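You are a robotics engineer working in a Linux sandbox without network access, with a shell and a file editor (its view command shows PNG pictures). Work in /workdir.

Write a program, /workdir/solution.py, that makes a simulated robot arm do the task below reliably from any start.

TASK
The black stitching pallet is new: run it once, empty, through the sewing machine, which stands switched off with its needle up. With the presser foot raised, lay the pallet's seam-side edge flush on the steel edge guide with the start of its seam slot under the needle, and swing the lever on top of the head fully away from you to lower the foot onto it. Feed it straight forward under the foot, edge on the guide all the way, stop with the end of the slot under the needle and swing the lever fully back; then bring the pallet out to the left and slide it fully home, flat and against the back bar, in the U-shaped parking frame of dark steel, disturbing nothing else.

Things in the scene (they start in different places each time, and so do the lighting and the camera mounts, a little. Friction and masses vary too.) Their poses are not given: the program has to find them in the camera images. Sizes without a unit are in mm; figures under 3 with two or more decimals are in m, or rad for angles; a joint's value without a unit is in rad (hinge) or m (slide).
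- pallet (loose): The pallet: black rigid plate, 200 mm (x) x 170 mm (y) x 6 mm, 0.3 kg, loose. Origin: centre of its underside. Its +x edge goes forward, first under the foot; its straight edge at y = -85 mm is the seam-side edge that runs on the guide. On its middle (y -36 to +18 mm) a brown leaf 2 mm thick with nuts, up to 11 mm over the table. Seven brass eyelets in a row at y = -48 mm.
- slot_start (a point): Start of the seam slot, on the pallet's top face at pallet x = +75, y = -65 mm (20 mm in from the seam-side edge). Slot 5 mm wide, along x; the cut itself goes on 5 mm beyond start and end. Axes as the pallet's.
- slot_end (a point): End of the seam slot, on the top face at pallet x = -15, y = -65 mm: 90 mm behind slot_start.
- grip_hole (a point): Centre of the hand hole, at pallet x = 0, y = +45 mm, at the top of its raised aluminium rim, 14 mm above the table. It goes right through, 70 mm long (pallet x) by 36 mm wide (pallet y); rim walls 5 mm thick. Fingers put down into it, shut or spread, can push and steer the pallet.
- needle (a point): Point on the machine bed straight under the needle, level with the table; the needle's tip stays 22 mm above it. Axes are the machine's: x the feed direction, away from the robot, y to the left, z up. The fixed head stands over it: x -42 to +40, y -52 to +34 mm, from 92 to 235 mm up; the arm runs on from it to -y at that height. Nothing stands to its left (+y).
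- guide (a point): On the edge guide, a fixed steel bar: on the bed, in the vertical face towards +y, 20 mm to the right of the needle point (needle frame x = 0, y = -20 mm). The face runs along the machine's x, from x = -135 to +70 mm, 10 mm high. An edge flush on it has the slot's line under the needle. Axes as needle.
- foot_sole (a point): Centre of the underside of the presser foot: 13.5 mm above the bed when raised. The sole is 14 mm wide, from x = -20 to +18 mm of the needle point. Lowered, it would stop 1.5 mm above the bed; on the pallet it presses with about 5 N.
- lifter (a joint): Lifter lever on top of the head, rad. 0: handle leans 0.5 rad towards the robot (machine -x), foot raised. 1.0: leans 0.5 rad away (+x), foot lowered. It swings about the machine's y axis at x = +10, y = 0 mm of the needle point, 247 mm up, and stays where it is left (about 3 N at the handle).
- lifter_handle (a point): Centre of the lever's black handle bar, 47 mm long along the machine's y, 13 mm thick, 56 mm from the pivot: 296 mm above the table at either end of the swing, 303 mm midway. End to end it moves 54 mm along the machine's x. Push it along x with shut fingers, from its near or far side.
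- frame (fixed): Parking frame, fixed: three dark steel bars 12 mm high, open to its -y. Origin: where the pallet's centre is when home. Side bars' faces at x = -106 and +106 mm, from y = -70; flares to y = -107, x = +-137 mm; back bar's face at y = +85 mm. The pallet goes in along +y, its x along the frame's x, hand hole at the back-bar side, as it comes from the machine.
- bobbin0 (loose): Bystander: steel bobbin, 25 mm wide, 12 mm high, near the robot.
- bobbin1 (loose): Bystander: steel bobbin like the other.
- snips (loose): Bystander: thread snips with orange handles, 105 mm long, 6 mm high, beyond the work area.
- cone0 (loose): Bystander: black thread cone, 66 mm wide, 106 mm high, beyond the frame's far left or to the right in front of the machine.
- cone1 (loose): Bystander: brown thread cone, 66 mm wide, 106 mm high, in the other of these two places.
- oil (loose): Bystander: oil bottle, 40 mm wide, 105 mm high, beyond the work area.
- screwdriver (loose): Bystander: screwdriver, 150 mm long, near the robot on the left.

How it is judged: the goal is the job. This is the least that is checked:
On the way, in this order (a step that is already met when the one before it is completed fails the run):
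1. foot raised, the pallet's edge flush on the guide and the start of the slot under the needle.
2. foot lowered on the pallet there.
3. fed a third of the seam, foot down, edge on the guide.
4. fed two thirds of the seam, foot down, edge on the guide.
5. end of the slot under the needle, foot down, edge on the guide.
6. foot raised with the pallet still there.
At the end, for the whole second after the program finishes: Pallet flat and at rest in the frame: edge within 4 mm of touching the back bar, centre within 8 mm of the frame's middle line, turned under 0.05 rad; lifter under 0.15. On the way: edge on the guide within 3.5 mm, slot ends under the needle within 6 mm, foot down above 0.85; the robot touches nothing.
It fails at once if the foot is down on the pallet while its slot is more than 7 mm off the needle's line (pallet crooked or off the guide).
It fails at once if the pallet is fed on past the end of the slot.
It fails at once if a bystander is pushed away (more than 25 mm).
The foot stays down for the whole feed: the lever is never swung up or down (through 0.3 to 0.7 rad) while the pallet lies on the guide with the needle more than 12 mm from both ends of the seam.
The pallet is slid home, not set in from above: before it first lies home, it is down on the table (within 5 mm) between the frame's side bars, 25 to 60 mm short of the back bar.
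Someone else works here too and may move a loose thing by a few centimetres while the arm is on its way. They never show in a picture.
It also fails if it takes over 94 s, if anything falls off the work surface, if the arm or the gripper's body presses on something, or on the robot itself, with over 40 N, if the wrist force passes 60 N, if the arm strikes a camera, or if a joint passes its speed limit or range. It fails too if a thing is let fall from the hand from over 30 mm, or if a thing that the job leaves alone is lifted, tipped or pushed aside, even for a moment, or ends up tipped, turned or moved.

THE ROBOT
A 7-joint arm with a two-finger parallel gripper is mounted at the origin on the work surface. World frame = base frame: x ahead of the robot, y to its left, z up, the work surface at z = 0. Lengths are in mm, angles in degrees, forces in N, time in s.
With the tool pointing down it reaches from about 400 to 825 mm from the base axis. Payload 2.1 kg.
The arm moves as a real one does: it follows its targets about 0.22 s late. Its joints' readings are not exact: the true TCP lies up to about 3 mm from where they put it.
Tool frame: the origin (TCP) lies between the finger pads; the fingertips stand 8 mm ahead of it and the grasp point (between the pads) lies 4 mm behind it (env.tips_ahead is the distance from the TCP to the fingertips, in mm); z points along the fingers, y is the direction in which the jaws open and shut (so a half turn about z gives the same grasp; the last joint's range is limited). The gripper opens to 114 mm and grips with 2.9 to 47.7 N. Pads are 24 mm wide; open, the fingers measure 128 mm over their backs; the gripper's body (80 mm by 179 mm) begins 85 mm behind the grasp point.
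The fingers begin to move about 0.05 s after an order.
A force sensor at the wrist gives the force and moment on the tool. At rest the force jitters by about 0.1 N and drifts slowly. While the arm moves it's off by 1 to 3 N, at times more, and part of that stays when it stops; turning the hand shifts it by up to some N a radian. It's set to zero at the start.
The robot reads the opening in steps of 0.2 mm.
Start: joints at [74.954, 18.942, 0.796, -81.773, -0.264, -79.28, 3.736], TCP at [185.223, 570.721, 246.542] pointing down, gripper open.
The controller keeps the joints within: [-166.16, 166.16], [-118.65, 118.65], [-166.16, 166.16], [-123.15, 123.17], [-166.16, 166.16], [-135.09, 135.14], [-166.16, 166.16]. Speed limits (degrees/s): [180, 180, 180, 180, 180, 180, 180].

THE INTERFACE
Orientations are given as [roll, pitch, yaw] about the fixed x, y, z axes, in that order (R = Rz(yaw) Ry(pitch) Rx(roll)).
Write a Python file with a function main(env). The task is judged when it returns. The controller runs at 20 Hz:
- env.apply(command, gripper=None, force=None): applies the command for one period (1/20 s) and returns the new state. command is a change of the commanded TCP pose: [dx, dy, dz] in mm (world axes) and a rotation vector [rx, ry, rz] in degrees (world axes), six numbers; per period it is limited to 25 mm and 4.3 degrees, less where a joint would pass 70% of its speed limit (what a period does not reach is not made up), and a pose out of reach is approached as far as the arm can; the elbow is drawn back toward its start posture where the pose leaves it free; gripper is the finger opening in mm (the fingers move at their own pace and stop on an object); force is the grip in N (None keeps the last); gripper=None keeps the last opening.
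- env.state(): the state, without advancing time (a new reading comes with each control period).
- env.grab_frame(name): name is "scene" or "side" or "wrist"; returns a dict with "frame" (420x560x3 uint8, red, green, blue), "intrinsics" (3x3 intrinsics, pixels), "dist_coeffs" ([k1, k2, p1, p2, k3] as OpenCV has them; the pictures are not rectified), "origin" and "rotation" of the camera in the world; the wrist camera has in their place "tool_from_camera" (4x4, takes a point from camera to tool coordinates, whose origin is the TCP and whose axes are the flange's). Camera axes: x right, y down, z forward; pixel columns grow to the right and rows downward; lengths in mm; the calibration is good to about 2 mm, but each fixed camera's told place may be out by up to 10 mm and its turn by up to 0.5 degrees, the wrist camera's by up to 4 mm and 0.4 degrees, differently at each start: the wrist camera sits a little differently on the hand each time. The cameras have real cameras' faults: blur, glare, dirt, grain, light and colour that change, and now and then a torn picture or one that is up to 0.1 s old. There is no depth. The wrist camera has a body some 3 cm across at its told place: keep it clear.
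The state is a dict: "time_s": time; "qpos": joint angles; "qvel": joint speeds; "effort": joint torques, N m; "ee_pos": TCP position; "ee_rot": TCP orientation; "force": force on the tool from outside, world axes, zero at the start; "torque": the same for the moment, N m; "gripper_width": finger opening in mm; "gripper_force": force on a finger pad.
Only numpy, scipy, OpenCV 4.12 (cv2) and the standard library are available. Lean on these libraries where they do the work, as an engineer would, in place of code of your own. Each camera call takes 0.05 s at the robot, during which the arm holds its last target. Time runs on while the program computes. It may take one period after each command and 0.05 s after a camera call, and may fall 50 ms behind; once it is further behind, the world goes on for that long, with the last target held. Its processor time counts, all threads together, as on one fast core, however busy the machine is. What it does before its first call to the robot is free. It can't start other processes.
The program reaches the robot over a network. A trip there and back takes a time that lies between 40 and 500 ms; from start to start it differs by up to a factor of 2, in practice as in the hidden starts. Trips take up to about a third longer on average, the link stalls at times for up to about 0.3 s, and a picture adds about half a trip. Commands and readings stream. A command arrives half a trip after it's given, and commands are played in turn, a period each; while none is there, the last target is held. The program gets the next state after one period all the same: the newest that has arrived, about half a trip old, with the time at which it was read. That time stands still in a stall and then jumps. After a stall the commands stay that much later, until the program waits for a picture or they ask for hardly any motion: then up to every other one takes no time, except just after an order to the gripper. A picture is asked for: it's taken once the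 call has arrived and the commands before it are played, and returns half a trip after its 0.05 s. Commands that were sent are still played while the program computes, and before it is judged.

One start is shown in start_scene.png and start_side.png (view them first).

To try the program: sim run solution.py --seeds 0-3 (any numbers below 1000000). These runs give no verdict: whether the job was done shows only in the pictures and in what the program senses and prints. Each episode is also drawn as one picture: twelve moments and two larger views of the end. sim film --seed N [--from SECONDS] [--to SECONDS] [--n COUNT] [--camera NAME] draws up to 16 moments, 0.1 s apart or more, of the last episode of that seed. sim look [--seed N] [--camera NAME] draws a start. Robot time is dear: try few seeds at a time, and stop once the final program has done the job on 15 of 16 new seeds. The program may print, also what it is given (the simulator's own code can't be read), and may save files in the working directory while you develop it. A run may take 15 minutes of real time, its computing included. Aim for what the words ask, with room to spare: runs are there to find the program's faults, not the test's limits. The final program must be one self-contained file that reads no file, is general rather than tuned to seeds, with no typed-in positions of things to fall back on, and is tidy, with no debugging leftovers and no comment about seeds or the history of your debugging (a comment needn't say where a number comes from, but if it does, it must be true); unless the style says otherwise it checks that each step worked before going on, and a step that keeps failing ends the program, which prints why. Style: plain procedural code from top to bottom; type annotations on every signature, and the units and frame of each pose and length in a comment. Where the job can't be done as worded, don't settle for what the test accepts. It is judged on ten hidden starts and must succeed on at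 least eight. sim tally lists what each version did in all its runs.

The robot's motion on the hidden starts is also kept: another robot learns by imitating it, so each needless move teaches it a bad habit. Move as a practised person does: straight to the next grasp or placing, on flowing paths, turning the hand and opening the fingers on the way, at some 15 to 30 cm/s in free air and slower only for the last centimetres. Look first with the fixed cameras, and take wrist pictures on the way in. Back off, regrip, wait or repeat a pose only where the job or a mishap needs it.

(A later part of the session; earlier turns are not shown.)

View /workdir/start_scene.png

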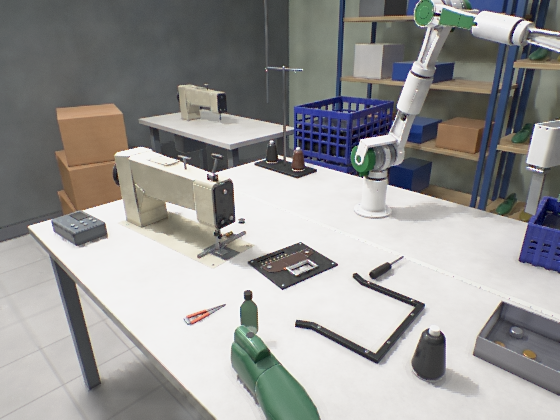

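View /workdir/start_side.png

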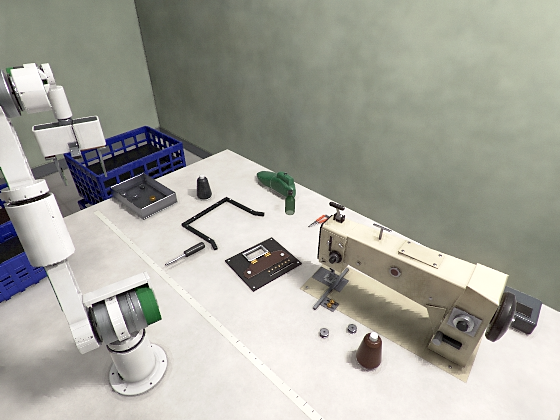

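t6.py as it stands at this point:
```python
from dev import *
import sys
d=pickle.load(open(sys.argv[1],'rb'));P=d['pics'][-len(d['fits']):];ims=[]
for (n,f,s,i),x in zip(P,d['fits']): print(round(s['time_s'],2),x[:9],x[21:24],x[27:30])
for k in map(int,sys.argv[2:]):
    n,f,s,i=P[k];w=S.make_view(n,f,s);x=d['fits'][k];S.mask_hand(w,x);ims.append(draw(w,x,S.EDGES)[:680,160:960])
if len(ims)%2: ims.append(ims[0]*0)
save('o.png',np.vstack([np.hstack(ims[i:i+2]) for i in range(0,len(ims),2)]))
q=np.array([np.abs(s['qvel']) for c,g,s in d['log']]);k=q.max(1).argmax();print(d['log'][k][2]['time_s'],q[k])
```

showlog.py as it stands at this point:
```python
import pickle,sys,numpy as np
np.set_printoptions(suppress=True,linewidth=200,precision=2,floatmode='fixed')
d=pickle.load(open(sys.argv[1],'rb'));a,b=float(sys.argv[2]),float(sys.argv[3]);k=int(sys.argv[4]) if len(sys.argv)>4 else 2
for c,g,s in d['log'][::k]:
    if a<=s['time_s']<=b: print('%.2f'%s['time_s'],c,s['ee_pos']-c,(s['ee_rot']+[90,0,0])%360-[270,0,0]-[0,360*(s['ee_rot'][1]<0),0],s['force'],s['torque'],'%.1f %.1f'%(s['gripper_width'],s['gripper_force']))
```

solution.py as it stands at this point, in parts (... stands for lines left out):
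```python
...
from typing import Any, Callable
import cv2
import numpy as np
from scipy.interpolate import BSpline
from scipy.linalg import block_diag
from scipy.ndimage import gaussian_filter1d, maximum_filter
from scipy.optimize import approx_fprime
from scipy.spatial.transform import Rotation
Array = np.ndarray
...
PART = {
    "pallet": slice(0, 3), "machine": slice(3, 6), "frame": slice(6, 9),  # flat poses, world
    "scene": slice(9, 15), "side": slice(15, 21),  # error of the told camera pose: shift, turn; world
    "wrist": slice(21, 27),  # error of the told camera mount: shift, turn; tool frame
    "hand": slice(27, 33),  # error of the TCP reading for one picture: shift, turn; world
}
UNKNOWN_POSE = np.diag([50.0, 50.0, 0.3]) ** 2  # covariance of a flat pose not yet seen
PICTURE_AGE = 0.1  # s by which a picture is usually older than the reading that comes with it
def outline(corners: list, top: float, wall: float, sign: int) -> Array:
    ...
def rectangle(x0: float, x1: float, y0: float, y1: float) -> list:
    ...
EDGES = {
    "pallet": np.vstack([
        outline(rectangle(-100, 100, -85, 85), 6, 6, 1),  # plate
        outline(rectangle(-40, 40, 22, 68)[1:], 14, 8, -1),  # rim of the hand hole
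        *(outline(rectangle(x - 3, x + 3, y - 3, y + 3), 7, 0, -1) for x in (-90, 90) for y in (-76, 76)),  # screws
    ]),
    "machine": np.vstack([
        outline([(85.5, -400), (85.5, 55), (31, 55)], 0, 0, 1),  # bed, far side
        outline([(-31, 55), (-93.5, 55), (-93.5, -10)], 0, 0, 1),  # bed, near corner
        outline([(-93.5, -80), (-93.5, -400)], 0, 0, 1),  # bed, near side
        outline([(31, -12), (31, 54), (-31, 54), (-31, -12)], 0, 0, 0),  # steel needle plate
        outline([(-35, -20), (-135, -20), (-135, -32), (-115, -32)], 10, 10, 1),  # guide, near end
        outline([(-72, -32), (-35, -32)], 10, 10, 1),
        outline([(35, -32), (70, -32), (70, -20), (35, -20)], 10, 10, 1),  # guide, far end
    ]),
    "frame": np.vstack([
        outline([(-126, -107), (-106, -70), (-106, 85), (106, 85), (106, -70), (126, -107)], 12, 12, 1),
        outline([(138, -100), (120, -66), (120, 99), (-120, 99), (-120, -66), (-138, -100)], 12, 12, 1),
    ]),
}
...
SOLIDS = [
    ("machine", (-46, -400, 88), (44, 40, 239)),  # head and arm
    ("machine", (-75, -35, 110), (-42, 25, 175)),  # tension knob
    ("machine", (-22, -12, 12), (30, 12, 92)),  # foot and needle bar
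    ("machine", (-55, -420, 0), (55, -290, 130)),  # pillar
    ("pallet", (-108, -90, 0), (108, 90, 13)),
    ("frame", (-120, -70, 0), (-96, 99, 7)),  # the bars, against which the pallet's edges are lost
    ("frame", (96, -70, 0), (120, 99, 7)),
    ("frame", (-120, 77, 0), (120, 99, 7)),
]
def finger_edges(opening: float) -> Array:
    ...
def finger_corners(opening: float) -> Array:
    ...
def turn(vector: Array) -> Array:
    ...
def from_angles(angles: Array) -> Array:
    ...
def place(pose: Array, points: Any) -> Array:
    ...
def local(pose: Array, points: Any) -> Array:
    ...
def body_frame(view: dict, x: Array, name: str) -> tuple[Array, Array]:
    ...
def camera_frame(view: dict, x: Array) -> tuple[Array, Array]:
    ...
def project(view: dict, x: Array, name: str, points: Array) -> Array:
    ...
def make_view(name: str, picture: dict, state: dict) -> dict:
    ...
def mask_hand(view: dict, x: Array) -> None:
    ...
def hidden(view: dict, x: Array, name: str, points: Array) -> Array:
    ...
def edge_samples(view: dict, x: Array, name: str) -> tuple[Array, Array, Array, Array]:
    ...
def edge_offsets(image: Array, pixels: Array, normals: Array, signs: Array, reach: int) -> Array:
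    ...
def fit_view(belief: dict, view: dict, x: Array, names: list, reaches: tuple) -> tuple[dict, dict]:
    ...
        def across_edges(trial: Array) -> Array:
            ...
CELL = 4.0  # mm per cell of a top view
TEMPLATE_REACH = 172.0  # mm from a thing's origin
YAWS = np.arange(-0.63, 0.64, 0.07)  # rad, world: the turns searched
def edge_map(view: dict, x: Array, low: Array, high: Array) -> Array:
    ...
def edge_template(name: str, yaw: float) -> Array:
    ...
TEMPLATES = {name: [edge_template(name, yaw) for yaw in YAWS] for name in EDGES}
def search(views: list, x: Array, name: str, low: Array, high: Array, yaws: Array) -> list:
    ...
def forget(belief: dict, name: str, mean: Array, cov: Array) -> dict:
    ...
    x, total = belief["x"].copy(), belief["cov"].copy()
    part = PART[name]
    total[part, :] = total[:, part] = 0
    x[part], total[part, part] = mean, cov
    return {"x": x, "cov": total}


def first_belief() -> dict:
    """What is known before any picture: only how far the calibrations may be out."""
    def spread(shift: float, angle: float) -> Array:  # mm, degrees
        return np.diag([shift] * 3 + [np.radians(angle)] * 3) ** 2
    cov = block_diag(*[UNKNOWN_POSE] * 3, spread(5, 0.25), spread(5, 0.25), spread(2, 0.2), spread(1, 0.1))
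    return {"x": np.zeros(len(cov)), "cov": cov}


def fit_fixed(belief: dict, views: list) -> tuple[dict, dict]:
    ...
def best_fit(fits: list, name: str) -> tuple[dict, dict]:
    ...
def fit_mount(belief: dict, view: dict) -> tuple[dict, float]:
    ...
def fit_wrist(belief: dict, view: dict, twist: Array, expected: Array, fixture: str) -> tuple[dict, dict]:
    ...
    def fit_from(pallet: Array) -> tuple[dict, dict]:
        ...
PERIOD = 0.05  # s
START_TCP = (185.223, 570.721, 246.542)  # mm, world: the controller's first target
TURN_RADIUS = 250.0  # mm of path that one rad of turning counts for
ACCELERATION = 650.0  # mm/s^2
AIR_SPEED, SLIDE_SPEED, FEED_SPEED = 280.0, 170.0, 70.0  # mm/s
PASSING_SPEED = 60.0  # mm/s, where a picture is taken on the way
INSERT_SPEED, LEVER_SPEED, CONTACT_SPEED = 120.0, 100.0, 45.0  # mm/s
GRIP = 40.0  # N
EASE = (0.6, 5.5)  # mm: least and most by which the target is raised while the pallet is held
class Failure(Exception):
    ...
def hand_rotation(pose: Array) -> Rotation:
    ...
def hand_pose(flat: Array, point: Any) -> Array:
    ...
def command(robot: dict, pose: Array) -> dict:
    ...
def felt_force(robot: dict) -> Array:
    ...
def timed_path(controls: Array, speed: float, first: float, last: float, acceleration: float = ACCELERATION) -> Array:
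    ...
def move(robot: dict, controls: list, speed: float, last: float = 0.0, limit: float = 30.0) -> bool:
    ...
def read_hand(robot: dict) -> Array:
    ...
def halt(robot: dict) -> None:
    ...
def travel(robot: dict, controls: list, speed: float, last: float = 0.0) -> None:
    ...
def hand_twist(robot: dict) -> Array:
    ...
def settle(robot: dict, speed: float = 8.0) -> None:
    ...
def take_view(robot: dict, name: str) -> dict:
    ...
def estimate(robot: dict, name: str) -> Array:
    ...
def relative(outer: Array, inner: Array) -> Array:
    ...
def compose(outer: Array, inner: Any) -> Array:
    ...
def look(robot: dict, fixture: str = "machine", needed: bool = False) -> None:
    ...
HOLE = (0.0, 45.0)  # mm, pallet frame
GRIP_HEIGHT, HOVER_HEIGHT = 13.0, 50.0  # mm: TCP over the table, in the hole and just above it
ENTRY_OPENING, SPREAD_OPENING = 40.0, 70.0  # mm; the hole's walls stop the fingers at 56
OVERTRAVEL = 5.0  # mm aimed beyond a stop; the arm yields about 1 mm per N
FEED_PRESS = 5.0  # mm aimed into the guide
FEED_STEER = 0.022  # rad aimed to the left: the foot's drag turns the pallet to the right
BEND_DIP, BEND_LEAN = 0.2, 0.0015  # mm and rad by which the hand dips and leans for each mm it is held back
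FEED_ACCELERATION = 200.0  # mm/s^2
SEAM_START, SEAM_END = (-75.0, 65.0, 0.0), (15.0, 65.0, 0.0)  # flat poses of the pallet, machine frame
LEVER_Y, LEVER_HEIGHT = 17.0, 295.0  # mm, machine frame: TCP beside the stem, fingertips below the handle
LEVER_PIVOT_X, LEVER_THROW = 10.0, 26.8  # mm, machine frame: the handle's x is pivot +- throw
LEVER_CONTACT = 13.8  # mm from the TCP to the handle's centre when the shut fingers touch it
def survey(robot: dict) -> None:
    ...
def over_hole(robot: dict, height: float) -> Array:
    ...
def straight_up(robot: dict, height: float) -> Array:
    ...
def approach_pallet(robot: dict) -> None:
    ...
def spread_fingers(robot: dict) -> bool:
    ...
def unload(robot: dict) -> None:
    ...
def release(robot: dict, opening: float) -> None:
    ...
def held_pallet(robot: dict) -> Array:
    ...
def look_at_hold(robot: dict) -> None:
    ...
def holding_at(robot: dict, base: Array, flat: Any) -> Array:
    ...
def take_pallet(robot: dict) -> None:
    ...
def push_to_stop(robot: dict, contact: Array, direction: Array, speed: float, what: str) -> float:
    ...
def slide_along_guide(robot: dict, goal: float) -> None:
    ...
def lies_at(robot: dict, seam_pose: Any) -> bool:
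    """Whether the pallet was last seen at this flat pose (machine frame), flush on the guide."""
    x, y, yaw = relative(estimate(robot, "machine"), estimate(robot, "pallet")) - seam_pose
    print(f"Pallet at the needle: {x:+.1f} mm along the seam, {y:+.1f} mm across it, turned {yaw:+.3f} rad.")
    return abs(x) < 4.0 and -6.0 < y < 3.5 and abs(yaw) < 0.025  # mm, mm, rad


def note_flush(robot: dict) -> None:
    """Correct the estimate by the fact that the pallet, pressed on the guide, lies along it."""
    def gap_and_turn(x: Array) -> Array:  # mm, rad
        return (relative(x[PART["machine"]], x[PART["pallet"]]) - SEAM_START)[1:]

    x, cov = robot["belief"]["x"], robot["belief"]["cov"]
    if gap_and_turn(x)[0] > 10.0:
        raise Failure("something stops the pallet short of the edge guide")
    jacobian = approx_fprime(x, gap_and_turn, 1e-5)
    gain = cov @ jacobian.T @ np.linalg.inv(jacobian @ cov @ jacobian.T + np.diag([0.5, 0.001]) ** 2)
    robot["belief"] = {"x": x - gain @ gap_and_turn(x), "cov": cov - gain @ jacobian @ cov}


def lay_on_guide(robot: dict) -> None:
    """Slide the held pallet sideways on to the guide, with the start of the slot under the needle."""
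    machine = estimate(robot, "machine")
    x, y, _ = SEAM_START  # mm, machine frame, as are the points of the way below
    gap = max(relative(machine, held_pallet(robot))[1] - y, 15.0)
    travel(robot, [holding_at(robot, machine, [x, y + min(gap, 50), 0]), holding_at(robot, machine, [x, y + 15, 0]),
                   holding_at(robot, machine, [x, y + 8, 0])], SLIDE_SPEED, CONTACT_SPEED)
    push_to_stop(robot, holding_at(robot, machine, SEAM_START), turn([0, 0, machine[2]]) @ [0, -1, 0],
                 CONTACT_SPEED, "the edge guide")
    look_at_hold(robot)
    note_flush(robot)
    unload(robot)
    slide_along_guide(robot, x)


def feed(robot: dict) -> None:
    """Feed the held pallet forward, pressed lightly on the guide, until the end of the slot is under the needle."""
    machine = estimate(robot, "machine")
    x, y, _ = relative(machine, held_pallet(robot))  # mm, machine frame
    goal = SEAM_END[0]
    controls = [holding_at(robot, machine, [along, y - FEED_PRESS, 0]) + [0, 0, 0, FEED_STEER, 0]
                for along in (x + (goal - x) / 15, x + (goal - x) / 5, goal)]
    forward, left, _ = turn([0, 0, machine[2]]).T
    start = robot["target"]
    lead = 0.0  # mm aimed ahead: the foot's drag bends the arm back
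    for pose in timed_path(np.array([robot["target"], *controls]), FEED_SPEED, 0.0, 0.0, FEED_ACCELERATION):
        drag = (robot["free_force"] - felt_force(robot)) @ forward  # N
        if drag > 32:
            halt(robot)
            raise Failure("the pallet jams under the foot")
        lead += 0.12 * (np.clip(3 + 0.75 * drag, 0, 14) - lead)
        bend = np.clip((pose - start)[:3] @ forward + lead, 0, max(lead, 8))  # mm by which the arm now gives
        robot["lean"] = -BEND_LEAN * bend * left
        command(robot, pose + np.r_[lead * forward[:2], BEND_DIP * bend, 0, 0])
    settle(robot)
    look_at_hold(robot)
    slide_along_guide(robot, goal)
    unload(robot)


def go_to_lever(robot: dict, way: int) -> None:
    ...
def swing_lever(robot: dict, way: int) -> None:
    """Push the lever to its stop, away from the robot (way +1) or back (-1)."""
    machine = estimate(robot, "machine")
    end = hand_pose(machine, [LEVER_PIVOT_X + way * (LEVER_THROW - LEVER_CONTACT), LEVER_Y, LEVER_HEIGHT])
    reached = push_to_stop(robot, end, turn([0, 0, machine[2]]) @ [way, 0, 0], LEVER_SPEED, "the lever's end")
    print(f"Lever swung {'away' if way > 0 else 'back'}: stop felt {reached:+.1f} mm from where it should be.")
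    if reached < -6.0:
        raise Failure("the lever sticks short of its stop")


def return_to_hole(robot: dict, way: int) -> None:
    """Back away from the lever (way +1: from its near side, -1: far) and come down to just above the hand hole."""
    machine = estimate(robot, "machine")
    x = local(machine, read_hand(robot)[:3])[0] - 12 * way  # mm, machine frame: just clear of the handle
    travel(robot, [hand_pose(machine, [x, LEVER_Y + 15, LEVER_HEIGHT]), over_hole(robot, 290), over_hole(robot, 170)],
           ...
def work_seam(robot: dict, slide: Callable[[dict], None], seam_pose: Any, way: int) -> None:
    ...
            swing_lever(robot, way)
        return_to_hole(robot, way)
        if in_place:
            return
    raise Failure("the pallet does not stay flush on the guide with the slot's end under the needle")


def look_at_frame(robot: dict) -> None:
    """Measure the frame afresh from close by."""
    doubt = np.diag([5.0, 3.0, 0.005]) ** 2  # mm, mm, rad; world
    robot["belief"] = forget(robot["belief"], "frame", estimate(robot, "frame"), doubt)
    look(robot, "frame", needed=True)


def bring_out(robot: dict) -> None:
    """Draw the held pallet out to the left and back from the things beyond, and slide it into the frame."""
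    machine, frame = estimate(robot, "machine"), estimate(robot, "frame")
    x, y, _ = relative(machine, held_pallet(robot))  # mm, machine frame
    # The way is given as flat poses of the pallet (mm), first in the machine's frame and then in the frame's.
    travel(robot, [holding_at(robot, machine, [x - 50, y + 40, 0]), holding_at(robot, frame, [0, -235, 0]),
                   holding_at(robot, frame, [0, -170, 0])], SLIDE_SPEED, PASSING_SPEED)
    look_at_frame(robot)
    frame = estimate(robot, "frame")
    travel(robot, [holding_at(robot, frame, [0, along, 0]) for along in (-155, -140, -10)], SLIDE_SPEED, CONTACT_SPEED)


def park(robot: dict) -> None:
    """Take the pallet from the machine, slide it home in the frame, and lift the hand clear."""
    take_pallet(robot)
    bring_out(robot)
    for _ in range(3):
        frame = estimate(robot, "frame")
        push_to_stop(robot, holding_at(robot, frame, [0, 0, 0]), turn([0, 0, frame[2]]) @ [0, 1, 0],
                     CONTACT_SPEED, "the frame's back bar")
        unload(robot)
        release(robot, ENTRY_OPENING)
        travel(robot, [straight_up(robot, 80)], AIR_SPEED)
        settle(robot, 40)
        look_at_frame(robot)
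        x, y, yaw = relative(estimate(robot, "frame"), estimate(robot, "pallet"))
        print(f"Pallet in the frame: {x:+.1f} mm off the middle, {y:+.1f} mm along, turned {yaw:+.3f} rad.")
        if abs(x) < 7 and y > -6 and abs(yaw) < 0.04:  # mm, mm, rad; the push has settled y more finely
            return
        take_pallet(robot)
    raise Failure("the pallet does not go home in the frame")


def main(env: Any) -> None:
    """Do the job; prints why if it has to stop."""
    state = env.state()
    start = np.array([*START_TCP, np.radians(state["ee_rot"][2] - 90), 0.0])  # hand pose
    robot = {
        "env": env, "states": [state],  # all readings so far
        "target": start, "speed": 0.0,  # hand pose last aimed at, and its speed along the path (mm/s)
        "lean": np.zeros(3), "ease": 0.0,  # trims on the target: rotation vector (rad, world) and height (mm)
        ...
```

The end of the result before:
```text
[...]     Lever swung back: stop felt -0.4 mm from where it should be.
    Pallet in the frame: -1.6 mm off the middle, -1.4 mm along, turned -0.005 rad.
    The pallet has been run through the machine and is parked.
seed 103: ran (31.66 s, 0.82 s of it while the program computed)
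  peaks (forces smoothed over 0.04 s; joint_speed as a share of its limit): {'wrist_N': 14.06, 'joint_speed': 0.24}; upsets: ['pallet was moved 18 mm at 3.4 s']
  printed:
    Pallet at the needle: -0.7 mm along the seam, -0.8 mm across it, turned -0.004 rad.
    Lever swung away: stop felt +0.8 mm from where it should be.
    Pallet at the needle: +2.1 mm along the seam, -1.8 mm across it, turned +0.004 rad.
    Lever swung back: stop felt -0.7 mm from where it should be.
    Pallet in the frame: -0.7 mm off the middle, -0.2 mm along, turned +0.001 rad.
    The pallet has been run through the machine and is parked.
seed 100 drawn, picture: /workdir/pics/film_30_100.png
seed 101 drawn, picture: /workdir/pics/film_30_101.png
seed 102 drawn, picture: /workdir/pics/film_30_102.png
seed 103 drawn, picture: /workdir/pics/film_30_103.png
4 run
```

```bash
cd /workdir; cat percep.py motion.py wrap.py > devrun.py; sim run devrun.py --seeds 101 | tee /tmp/o.txt; f=$(grep -o 'data/r_.*pkl' /tmp/o.txt); python3 t6.py $f 11 12 >/dev/null; python3 showlog.py $f 16.9 18.6
```

View /workdir/pics/o.png

```text
seed 101: ran (42.99 s, 0.74 s of it while the program computed)
  peaks (forces smoothed over 0.04 s; joint_speed as a share of its limit): {'wrist_N': 11.93, 'joint_speed': 0.24}
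  printed:
    survey [0.97 1.   1.   0.96] [ 498.322   48.256   -0.081  630.696 -180.301    0.031  571.337  333.587    0.059] [-0.14 -0.35  1.91]
    look 3.93 [0.84 0.85] [ 496.865   49.228   -0.087  630.209 -180.455    0.032  570.844  333.399    0.059] hand [-4.6 14.  14.5] v [ 30. -91. -93.]
    look 5.08 [0.79 0.  ] [ 497.454   45.086   -0.077  630.269 -180.229    0.032  570.894  333.6      0.059] hand [ 2.9 -0.1 10.9] v [ -33.    2. -122.]
    spread 6.12 56.446 [-0.9  0.   0.9] [500.35  89.87  13.25]
    look 6.32 [0.82 0.  ] [ 496.475   45.173   -0.081  630.32  -180.385    0.032  570.933  333.453    0.059] hand [ 0.  -0.   2.4] v [-0.  0. -0.]
    hold [ 0.2254 44.8792  0.0019] in machine [-126.62   229.691   -0.113]
    push the edge guide 8.22 3.84 [-1.1  0.7 -0.7] [0.19 0.14 0.02]
    push the edge guide 8.67 4.5 [-3.   4.5  4.2] [1.03 0.41 0.02]
    look 8.81 [0.89 0.8 ] [ 553.364 -121.861    0.039  630.828 -182.315    0.031  571.493  331.796    0.059] hand [-0.   0.1  2. ] v [ 0. -0. -0.]
    hold [ 0.4079 44.4233 -0.0014] in machine [-75.537  62.845   0.008]
    flush [-2.1548  0.0081] [ 553.377 -121.809    0.038  631.066 -183.313    0.038  570.823  330.076    0.061]
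    along 9.11 [-74.877  64.358   0.002] [-4.6  4.1  2.9]
    look 11.54 [0.98 0.4 ] [ 555.065 -121.44     0.035  630.791 -183.365    0.038  570.594  330.048    0.061] hand [-0.1  0.6  0.6] v [ 1. -6.  0.]
    Pallet at the needle: +1.7 mm along the seam, -0.3 mm across it, turned -0.003 rad.
    push the lever's end 12.7 -2.45 [-7.7  0.6 -0.8] [0.37 1.97 0.04]
    Lever swung away: stop felt -2.4 mm from where it should be.
    look 14.6 [0.75 0.5 ] [ 555.256 -121.402    0.039  630.321 -183.089    0.038  570.135  330.267    0.061] hand [ 2.8  1.2 22.3] v [ -15.   -8. -126.]
    spread 15.64 56.446 [-1.1  0.1  0.8] [553.11 -76.47  13.3 ]
    look 15.84 [0.89 0.7 ] [ 554.372 -121.93     0.036  630.306 -182.958    0.038  570.107  330.371    0.061] hand [ 0.  -0.1  1.9] v [-0. -0.  0.]
    hold [ 0.3506 45.4645  0.0019] in machine [-73.563  63.866  -0.002]
      feed [-73.55   63.864  -0.002] [-1.4  0.   1.5] [0.02 0.22 0.03] 1.5 0.6 13.32 [-179.97   -0.  ]
      feed [-73.481  63.829  -0.001] [-3.5  0.7  3. ] [ 0.33  0.6  -0.33] 2.3 0.6 13.3 [-179.88   -0.12]
      feed [-67.3    63.621   0.   ] [-9.6  4.4  5.7] [ 0.86  1.09 -0.7 ] 4.5 1.0 13.28 [-179.85   -0.37]
      feed [-53.348  63.506   0.001] [-8.7  4.4  4.2] [ 0.79  1.17 -0.89] 6.4 1.55 13.27 [-179.9    -0.45]
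      feed [-37.804  63.403   0.002] [-7.7  3.9  2.2] [ 0.7   1.08 -0.91] 7.2 1.7 13.26 [-179.91   -0.45]
      feed [-22.935  63.317   0.002] [-7.4  3.7  1.3] [ 0.66  1.03 -0.9 ] 7.5 1.4 13.23 [-179.92   -0.44]
      feed [-8.762 63.233  0.002] [-7.2  3.7  1.8] [ 0.63  1.07 -0.9 ] 7.6 1.1 13.2 [-179.92   -0.43]
      feed [ 3.033 63.116  0.002] [-7.5  3.5  2.6] [ 0.64  1.15 -0.9 ] 7.7 0.93 13.17 [-179.92   -0.41]
    look 18.1 [0.89 0.  ] [ 643.81  -119.114    0.036  630.316 -182.949    0.038  570.114  330.379    0.061] hand [-0.2 -0.   1.9] v [ 2.  0. -0.]
    hold [ 0.7692 45.1756  0.0064] in machine [15.907 63.277 -0.002]
    along 18.1 [15.907 63.277 -0.002] [-8.   3.2  3.2]
    look 20.89 [1.  0.1] [ 645.553 -118.401    0.034  629.755 -182.941    0.038  569.684  330.459    0.061] hand [-0.1  0.9  0.8] v [ 3. -9. -0.]
    Pallet at the needle: +3.2 mm along the seam, -1.1 mm across it, turned -0.004 rad.
    push the lever's end 22.15 1.68 [ 4.3  1.3 -1.6] [ 0.37 -1.24  0.03]
    Lever swung back: stop felt +1.7 mm from where it should be.
    look 23.94 [0.79 0.  ] [ 644.504 -118.771    0.036  629.812 -182.906    0.038  569.722  330.478    0.061] hand [ 0.1  0.5 11. ] v [  -2.   -5. -127.]
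    spread 25.0 56.446 [-0.4 -0.1  0.1] [643.27 -73.79  13.3 ]
    look 25.2 [0.82 0.  ] [ 644.561 -119.032    0.038  629.886 -182.905    0.038  569.777  330.468    0.061] hand [0.  0.  1.8] v [-0. -0. -0.]
    hold [ 0.4015 45.2628 -0.0039] in machine [17.073 63.275 -0.   ]
    look 27.3 [0.76 0.73] [ 580.811  139.617    0.057  629.822 -182.829    0.038  568.841  330.01     0.062] hand [  1.  -11.9   2. ] v [-12. 140.  -0.]
    push the frame's back bar 29.59 0.09 [-1.8 -3.9 -2.8] [-0.72  0.2   0.06]
    look 31.67 [1.   0.69] [ 570.617  330.316    0.059  629.927 -182.837    0.038  569.825  336.864    0.059] hand [ 0.2 -0.2  1.6] v [-3.  0. 10.]
    Pallet in the frame: +0.4 mm off the middle, -6.6 mm along, turned +0.001 rad.
    look 31.81 [1. 0.] [ 570.788  330.757    0.059  629.928 -182.832    0.038  569.826  336.869    0.059] hand [ 0.1 -0.1  0.3] v [-1.  1.  3.]
    spread 33.16 56.446 [-0.6 -0.   0.1] [567.9  375.52  13.39]
    look 33.35 [0.96 0.  ] [ 570.746  329.679    0.062  629.93  -182.827    0.038  569.828  336.878    0.059] hand [ 0. -0.  2.] v [-0.  0.  0.]
    hold [ 0.0194 45.9288 -0.0041] in machine [-39.772 514.377   0.024]
    push the frame's back bar 33.99 -6.97 [-4.2 -6.7  3.5] [-1.3  -0.08  0.45]
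    look 35.84 [0.96 0.76] [ 571.565  330.537    0.06   630.023 -182.792    0.038  569.873  336.873    0.055] hand [0.1 0.1 1.6] v [-2. -1.  9.]
    Pallet in the frame: +1.3 mm off the middle, -6.4 mm along, turned +0.004 rad.
    look 35.98 [0.93 0.  ] [ 571.636  330.91     0.059  630.025 -182.787    0.038  569.874  336.878    0.055] hand [0.  0.  0.2] v [-0. -0.  3.]
    spread 37.33 56.446 [-0.7 -0.1  0.2] [568.83 375.23  13.38]
    look 37.52 [0.96 0.  ] [ 571.713  329.915    0.063  630.026 -182.78     0.038  569.874  336.887    0.055] hand [-0.   0.   1.7] v [ 0. -0. -0.]
    hold [-0.0385 45.4086 -0.0056] in machine [-38.814 514.539   0.025]
    push the frame's back bar 38.12 -6.77 [-2.3 -5.8  3. ] [-1.24  0.22  0.58]
    look 39.97 [1.   0.67] [ 571.751  330.602    0.058  630.027 -182.748    0.038  569.9    337.015    0.056] hand [0.1 0.1 1.6] v [-2. -1.  9.]
    Pallet in the frame: +1.5 mm off the middle, -6.5 mm along, turned +0.003 rad.
    look 40.11 [1. 0.] [ 571.866  330.88     0.059  630.029 -182.743    0.038  569.9    337.02     0.056] hand [0.  0.  0.2] v [-0. -0.  3.]
    spread 41.47 56.446 [-0.5 -0.4  0.3] [568.98 375.89  13.33]
    look 41.67 [0.88 0.  ] [ 572.104  329.961    0.063  630.046 -182.737    0.038  569.908  337.028    0.056] hand [-0.   0.   1.7] v [ 0. -0. -0.]
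    hold [-0.2363 46.0317 -0.005 ] in machine [-38.436 514.528   0.025]
    Stopped: the pallet does not go home in the frame.
    /workdir/data/r_12554_7546.pkl
seed 101 drawn, picture: /workdir/pics/film_31_101.png
1 run
16.95 [621.92 -78.87  16.49] [-25.73   3.52  -3.24] [ 0.08 -0.44 92.38] [-7.44  3.57  1.50] [ 0.68  1.04 -0.91] 56.4 39.9
17.05 [628.84 -78.61  16.30] [-25.33   3.49  -3.07] [ 0.08 -0.44 92.40] [-7.39  3.69  1.29] [ 0.66  1.03 -0.90] 56.4 39.9
17.14 [635.16 -78.37  16.13] [-25.08   3.47  -2.90] [ 0.08 -0.43 92.41] [-7.33  3.47  1.73] [ 0.65  1.04 -0.89] 56.4 39.9
17.25 [640.31 -78.17  16.00] [-22.65   3.51  -2.80] [ 0.08 -0.43 92.42] [-7.21  4.02  1.77] [ 0.63  1.07 -0.90] 56.4 39.9
17.35 [644.29 -78.02  15.89] [-20.09   3.56  -2.71] [ 0.08 -0.42 92.43] [-7.50  3.45  2.51] [ 0.64  1.12 -0.90] 56.4 39.9
17.44 [647.14 -77.91  15.83] [-17.68   3.58  -2.66] [ 0.08 -0.41 92.42] [-7.98  3.60  2.64] [ 0.64  1.15 -0.90] 56.4 39.9
17.55 [648.83 -77.85  15.80] [-14.27   3.67  -2.65] [ 0.08 -0.41 92.42] [-7.67  3.54  2.78] [ 0.63  1.18 -0.89] 56.4 40.0
17.65 [649.50 -77.82  15.80] [-11.37   3.75  -2.65] [ 0.08 -0.40 92.42] [-7.84  3.58  3.41] [ 0.63  1.20 -0.91] 56.4 40.0
17.75 [649.50 -77.82  15.84] [-8.88  3.81 -2.70] [ 0.08 -0.40 92.42] [-8.28  3.26  3.83] [ 0.63  1.22 -0.91] 56.4 40.0
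17.85 [649.50 -77.82  15.93] [-7.49  3.86 -2.80] [ 0.08 -0.40 92.42] [-7.65  3.36  3.43] [ 0.63  1.21 -0.90] 56.4 40.0
17.94 [649.50 -77.82  16.02] [-6.89  3.87 -2.88] [ 0.08 -0.40 92.42] [-8.12  3.17  3.21] [ 0.63  1.20 -0.89] 56.4 40.0
18.19 [642.96 -73.94  13.75] [ 0.07  0.00 -0.60] [ 0.08 -0.40 92.42] [-8.00  3.20  2.97] [ 0.62  1.16 -0.90] 56.4 39.9
18.29 [642.96 -73.94  13.76] [ 0.06  0.01 -0.63] [ 0.11 -0.39 92.40] [-7.52  3.07  3.74] [ 0.67  0.88 -0.77] 56.4 40.0
18.40 [642.96 -73.94  13.80] [ 0.31  0.05 -0.63] [ 0.10 -0.23 92.35] [-5.89  1.01  1.03] [ 0.21  0.64 -0.47] 56.4 39.9
18.49 [642.96 -73.94  13.14] [0.37 0.04 0.02] [ 0.08 -0.17 92.32] [-4.68  0.91  0.86] [ 0.17  0.52 -0.29] 56.4 40.0
18.60 [642.96 -73.94  13.14] [0.37 0.05 0.01] [ 0.07 -0.10 92.31] [-4.14  0.52  2.14] [ 0.18  0.46 -0.24] 56.4 40.0
```

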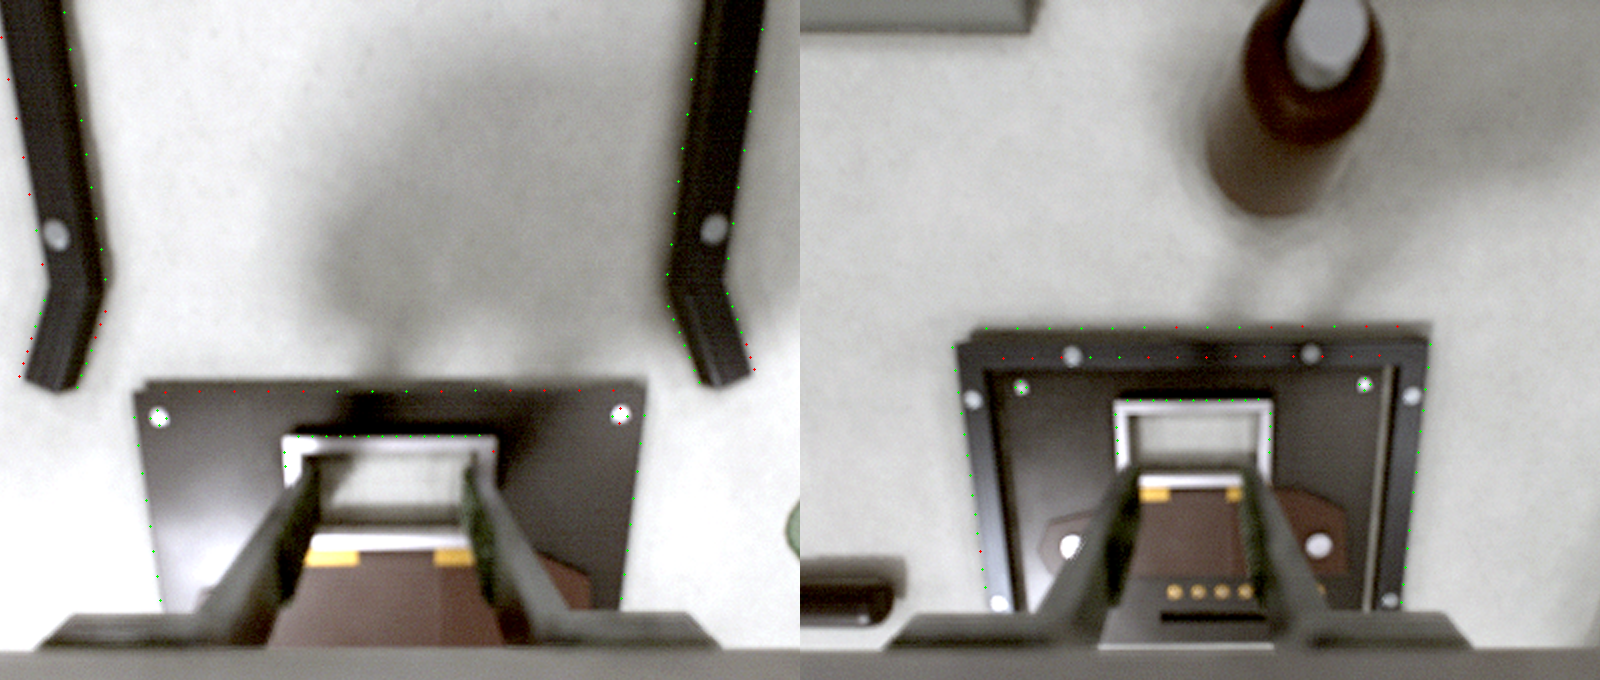

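```bash
cd /workdir; python3 - <<'E'
def rep(a,b):
    global s
    assert s.count(a)==1,a
    s=s.replace(a,b)
s=open('percep.py').read()
rep('''def first_belief(''','''def constrain(belief: dict, misfit: Callable[[Array], Array], spreads: list) -> dict:
    """The belief updated by knowing that misfit(estimate) is zero to within these standard deviations."""
    x, cov = belief["x"], belief["cov"]
    jacobian = approx_fprime(x, misfit, 1e-5).reshape(len(spreads), -1)
    gain = cov @ jacobian.T @ np.linalg.inv(jacobian @ cov @ jacobian.T + np.diag(spreads) ** 2)
    return {"x": x - gain @ misfit(x), "cov": cov - gain @ jacobian @ cov}


def first_belief(''')
open('percep.py','w').write(s)
s=open('motion.py').read()
a=s.index("def note_flush(");b=s.index("def lay_on_guide(")
s=s[:a]+'''def off_guide(x: Array) -> Array:
    """Gap (mm) and angle (rad) between the pallet's edge and the guide, by the estimate x."""
    return (relative(x[PART["machine"]], x[PART["pallet"]]) - SEAM_START)[1:]


'''+s[b:]
rep('''    note_flush(robot)
''','''    if off_guide(robot["belief"]["x"])[0] > 10.0:
        raise Failure("something stops the pallet short of the edge guide")
    robot["belief"] = constrain(robot["belief"], off_guide, [0.5, 0.001])
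''')
rep('''    end = hand_pose(machine, [LEVER_PIVOT_X + way * (LEVER_THROW - LEVER_CONTACT), LEVER_Y, LEVER_HEIGHT])
''','''    end_x = LEVER_PIVOT_X + way * (LEVER_THROW - LEVER_CONTACT)  # mm, machine frame: the TCP at the stop
    end = hand_pose(machine, [end_x, LEVER_Y, LEVER_HEIGHT])
''')
rep('''        raise Failure("the lever sticks short of its stop")
''','''        raise Failure("the lever sticks short of its stop")
    touch = read_hand(robot)[:3]  # mm, world

    def off_stop(x: Array) -> Array:  # mm along the machine's x
        return local(x[PART["machine"]], touch)[:1] - end_x

    robot["belief"] = constrain(robot["belief"], off_stop, [0.4])
''')
rep('''(+1) or back (-1)."""
    machine''' if False else '''    """Push the lever to its stop, away from the robot (way +1) or back (-1)."""''','''    """Push the lever to its stop, away from the robot (way +1) or back (-1); the touch also locates the needle."""''')
rep("    goal = SEAM_END[0]\n","    goal = SEAM_END[0] - 1.0  # mm, machine frame: letting go moves the pallet on by about 1 mm\n")
a=s.index("def look_at_frame(");b=s.index("def bring_out(")
s=s[:a]+s[b:]
rep('''    look_at_frame(robot)
    frame = estimate(robot, "frame")
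    travel(''','''    doubt = np.diag([5.0, 3.0, 0.005]) ** 2  # mm, mm, rad; world: the frame has only been seen from afar
    robot["belief"] = forget(robot["belief"], "frame", frame, doubt)
    look(robot, "frame", needed=True)
    frame = estimate(robot, "frame")
    travel(''')
a=s.index("def park(");b=s.index("def main(")
s=s[:a]+'''def park(robot: dict) -> None:
    """Take the pallet from the machine, slide it home in the frame, and lift the hand clear."""
    for attempt in range(3):
        take_pallet(robot)
        if attempt == 0:
            bring_out(robot)
        frame = estimate(robot, "frame")
        push_to_stop(robot, holding_at(robot, frame, [0, 0, 0]), turn([0, 0, frame[2]]) @ [0, 1, 0],
                     CONTACT_SPEED, "the frame's back bar")
        stop_y = relative(frame, held_pallet(robot))[1]  # mm, frame's frame: where the back bar was felt
        unload(robot)
        release(robot, ENTRY_OPENING)
        travel(robot, [straight_up(robot, 80)], AIR_SPEED)
        settle(robot, 40)
        look(robot)
        x, y, yaw = relative(frame, estimate(robot, "pallet"))
        print(f"Back bar felt {stop_y:+.1f} mm from where it should be. Pallet in the frame: "
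              f"{x:+.1f} mm off the middle, {y - stop_y:+.1f} mm from the bar, turned {yaw:+.3f} rad.")
        if stop_y > -8 and y - stop_y > -3 and abs(x) < 7.5 and abs(yaw) < 0.04:  # mm, mm, mm, rad
            return
    raise Failure("the pallet does not go home in the frame")


'''+s[b:]
open('motion.py','w').write(s)
E
cat percep.py motion.py | grep -v '#DEV' > solution.py; awk 'length>120' solution.py; sim run solution.py --seeds 101,200-202
```

```text
seed 101: ran (33.03 s, 0.92 s of it while the program computed)
  peaks (forces smoothed over 0.04 s; joint_speed as a share of its limit): {'wrist_N': 12.38, 'joint_speed': 0.24}
  printed:
    Pallet at the needle: +1.3 mm along the seam, -0.6 mm across it, turned -0.004 rad.
    Lever swung away: stop felt -1.7 mm from where it should be.
    Pallet at the needle: +1.6 mm along the seam, -1.2 mm across it, turned -0.002 rad.
    Lever swung back: stop felt +0.3 mm from where it should be.
    Back bar felt -0.1 mm from where it should be. Pallet in the frame: +2.0 mm off the middle, +0.7 mm from the bar, turned -0.002 rad.
    The pallet has been run through the machine and is parked.
seed 200: ran (32.02 s, 0.78 s of it while the program computed)
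  peaks (forces smoothed over 0.04 s; joint_speed as a share of its limit): {'wrist_N': 13.48, 'joint_speed': 0.23}
  printed:
    Pallet at the needle: -1.2 mm along the seam, -1.4 mm across it, turned +0.004 rad.
    Lever swung away: stop felt +0.6 mm from where it should be.
    Pallet at the needle: +0.1 mm along the seam, -1.6 mm across it, turned +0.003 rad.
    Lever swung back: stop felt +0.1 mm from where it should be.
    Back bar felt +0.6 mm from where it should be. Pallet in the frame: +1.2 mm off the middle, +0.2 mm from the bar, turned -0.001 rad.
    The pallet has been run through the machine and is parked.
seed 201: ran (33.45 s, 0.75 s of it while the program computed)
  peaks (forces smoothed over 0.04 s; joint_speed as a share of its limit): {'wrist_N': 19.46, 'joint_speed': 0.24}
  printed:
    Pallet at the needle: +1.5 mm along the seam, -1.8 mm across it, turned -0.000 rad.
    Lever swung away: stop felt -1.4 mm from where it should be.
    Pallet at the needle: +0.2 mm along the seam, -1.4 mm across it, turned -0.002 rad.
    Lever swung back: stop felt +0.4 mm from where it should be.
    Back bar felt +0.7 mm from where it should be. Pallet in the frame: +1.3 mm off the middle, +1.1 mm from the bar, turned +0.001 rad.
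    The pallet has been run through the machine and is parked.
seed 202: ran (31.79 s, 0.81 s of it while the program computed)
  peaks (forces smoothed over 0.04 s; joint_speed as a share of its limit): {'wrist_N': 20.89, 'joint_speed': 0.27}
  printed:
    Pallet at the needle: +0.4 mm along the seam, -0.6 mm across it, turned +0.007 rad.
    Lever swung away: stop felt -0.9 mm from where it should be.
    Pallet at the needle: -0.8 mm along the seam, -0.7 mm across it, turned +0.001 rad.
    Lever swung back: stop felt +0.2 mm from where it should be.
    Back bar felt -0.3 mm from where it should be. Pallet in the frame: +2.5 mm off the middle, +1.0 mm from the bar, turned +0.004 rad.
    The pallet has been run through the machine and is parked.
seed 101 drawn, picture: /workdir/pics/film_35_101.png
seed 200 drawn, picture: /workdir/pics/film_35_200.png
seed 201 drawn, picture: /workdir/pics/film_35_201.png
seed 202 drawn, picture: /workdir/pics/film_35_202.png
4 run
```

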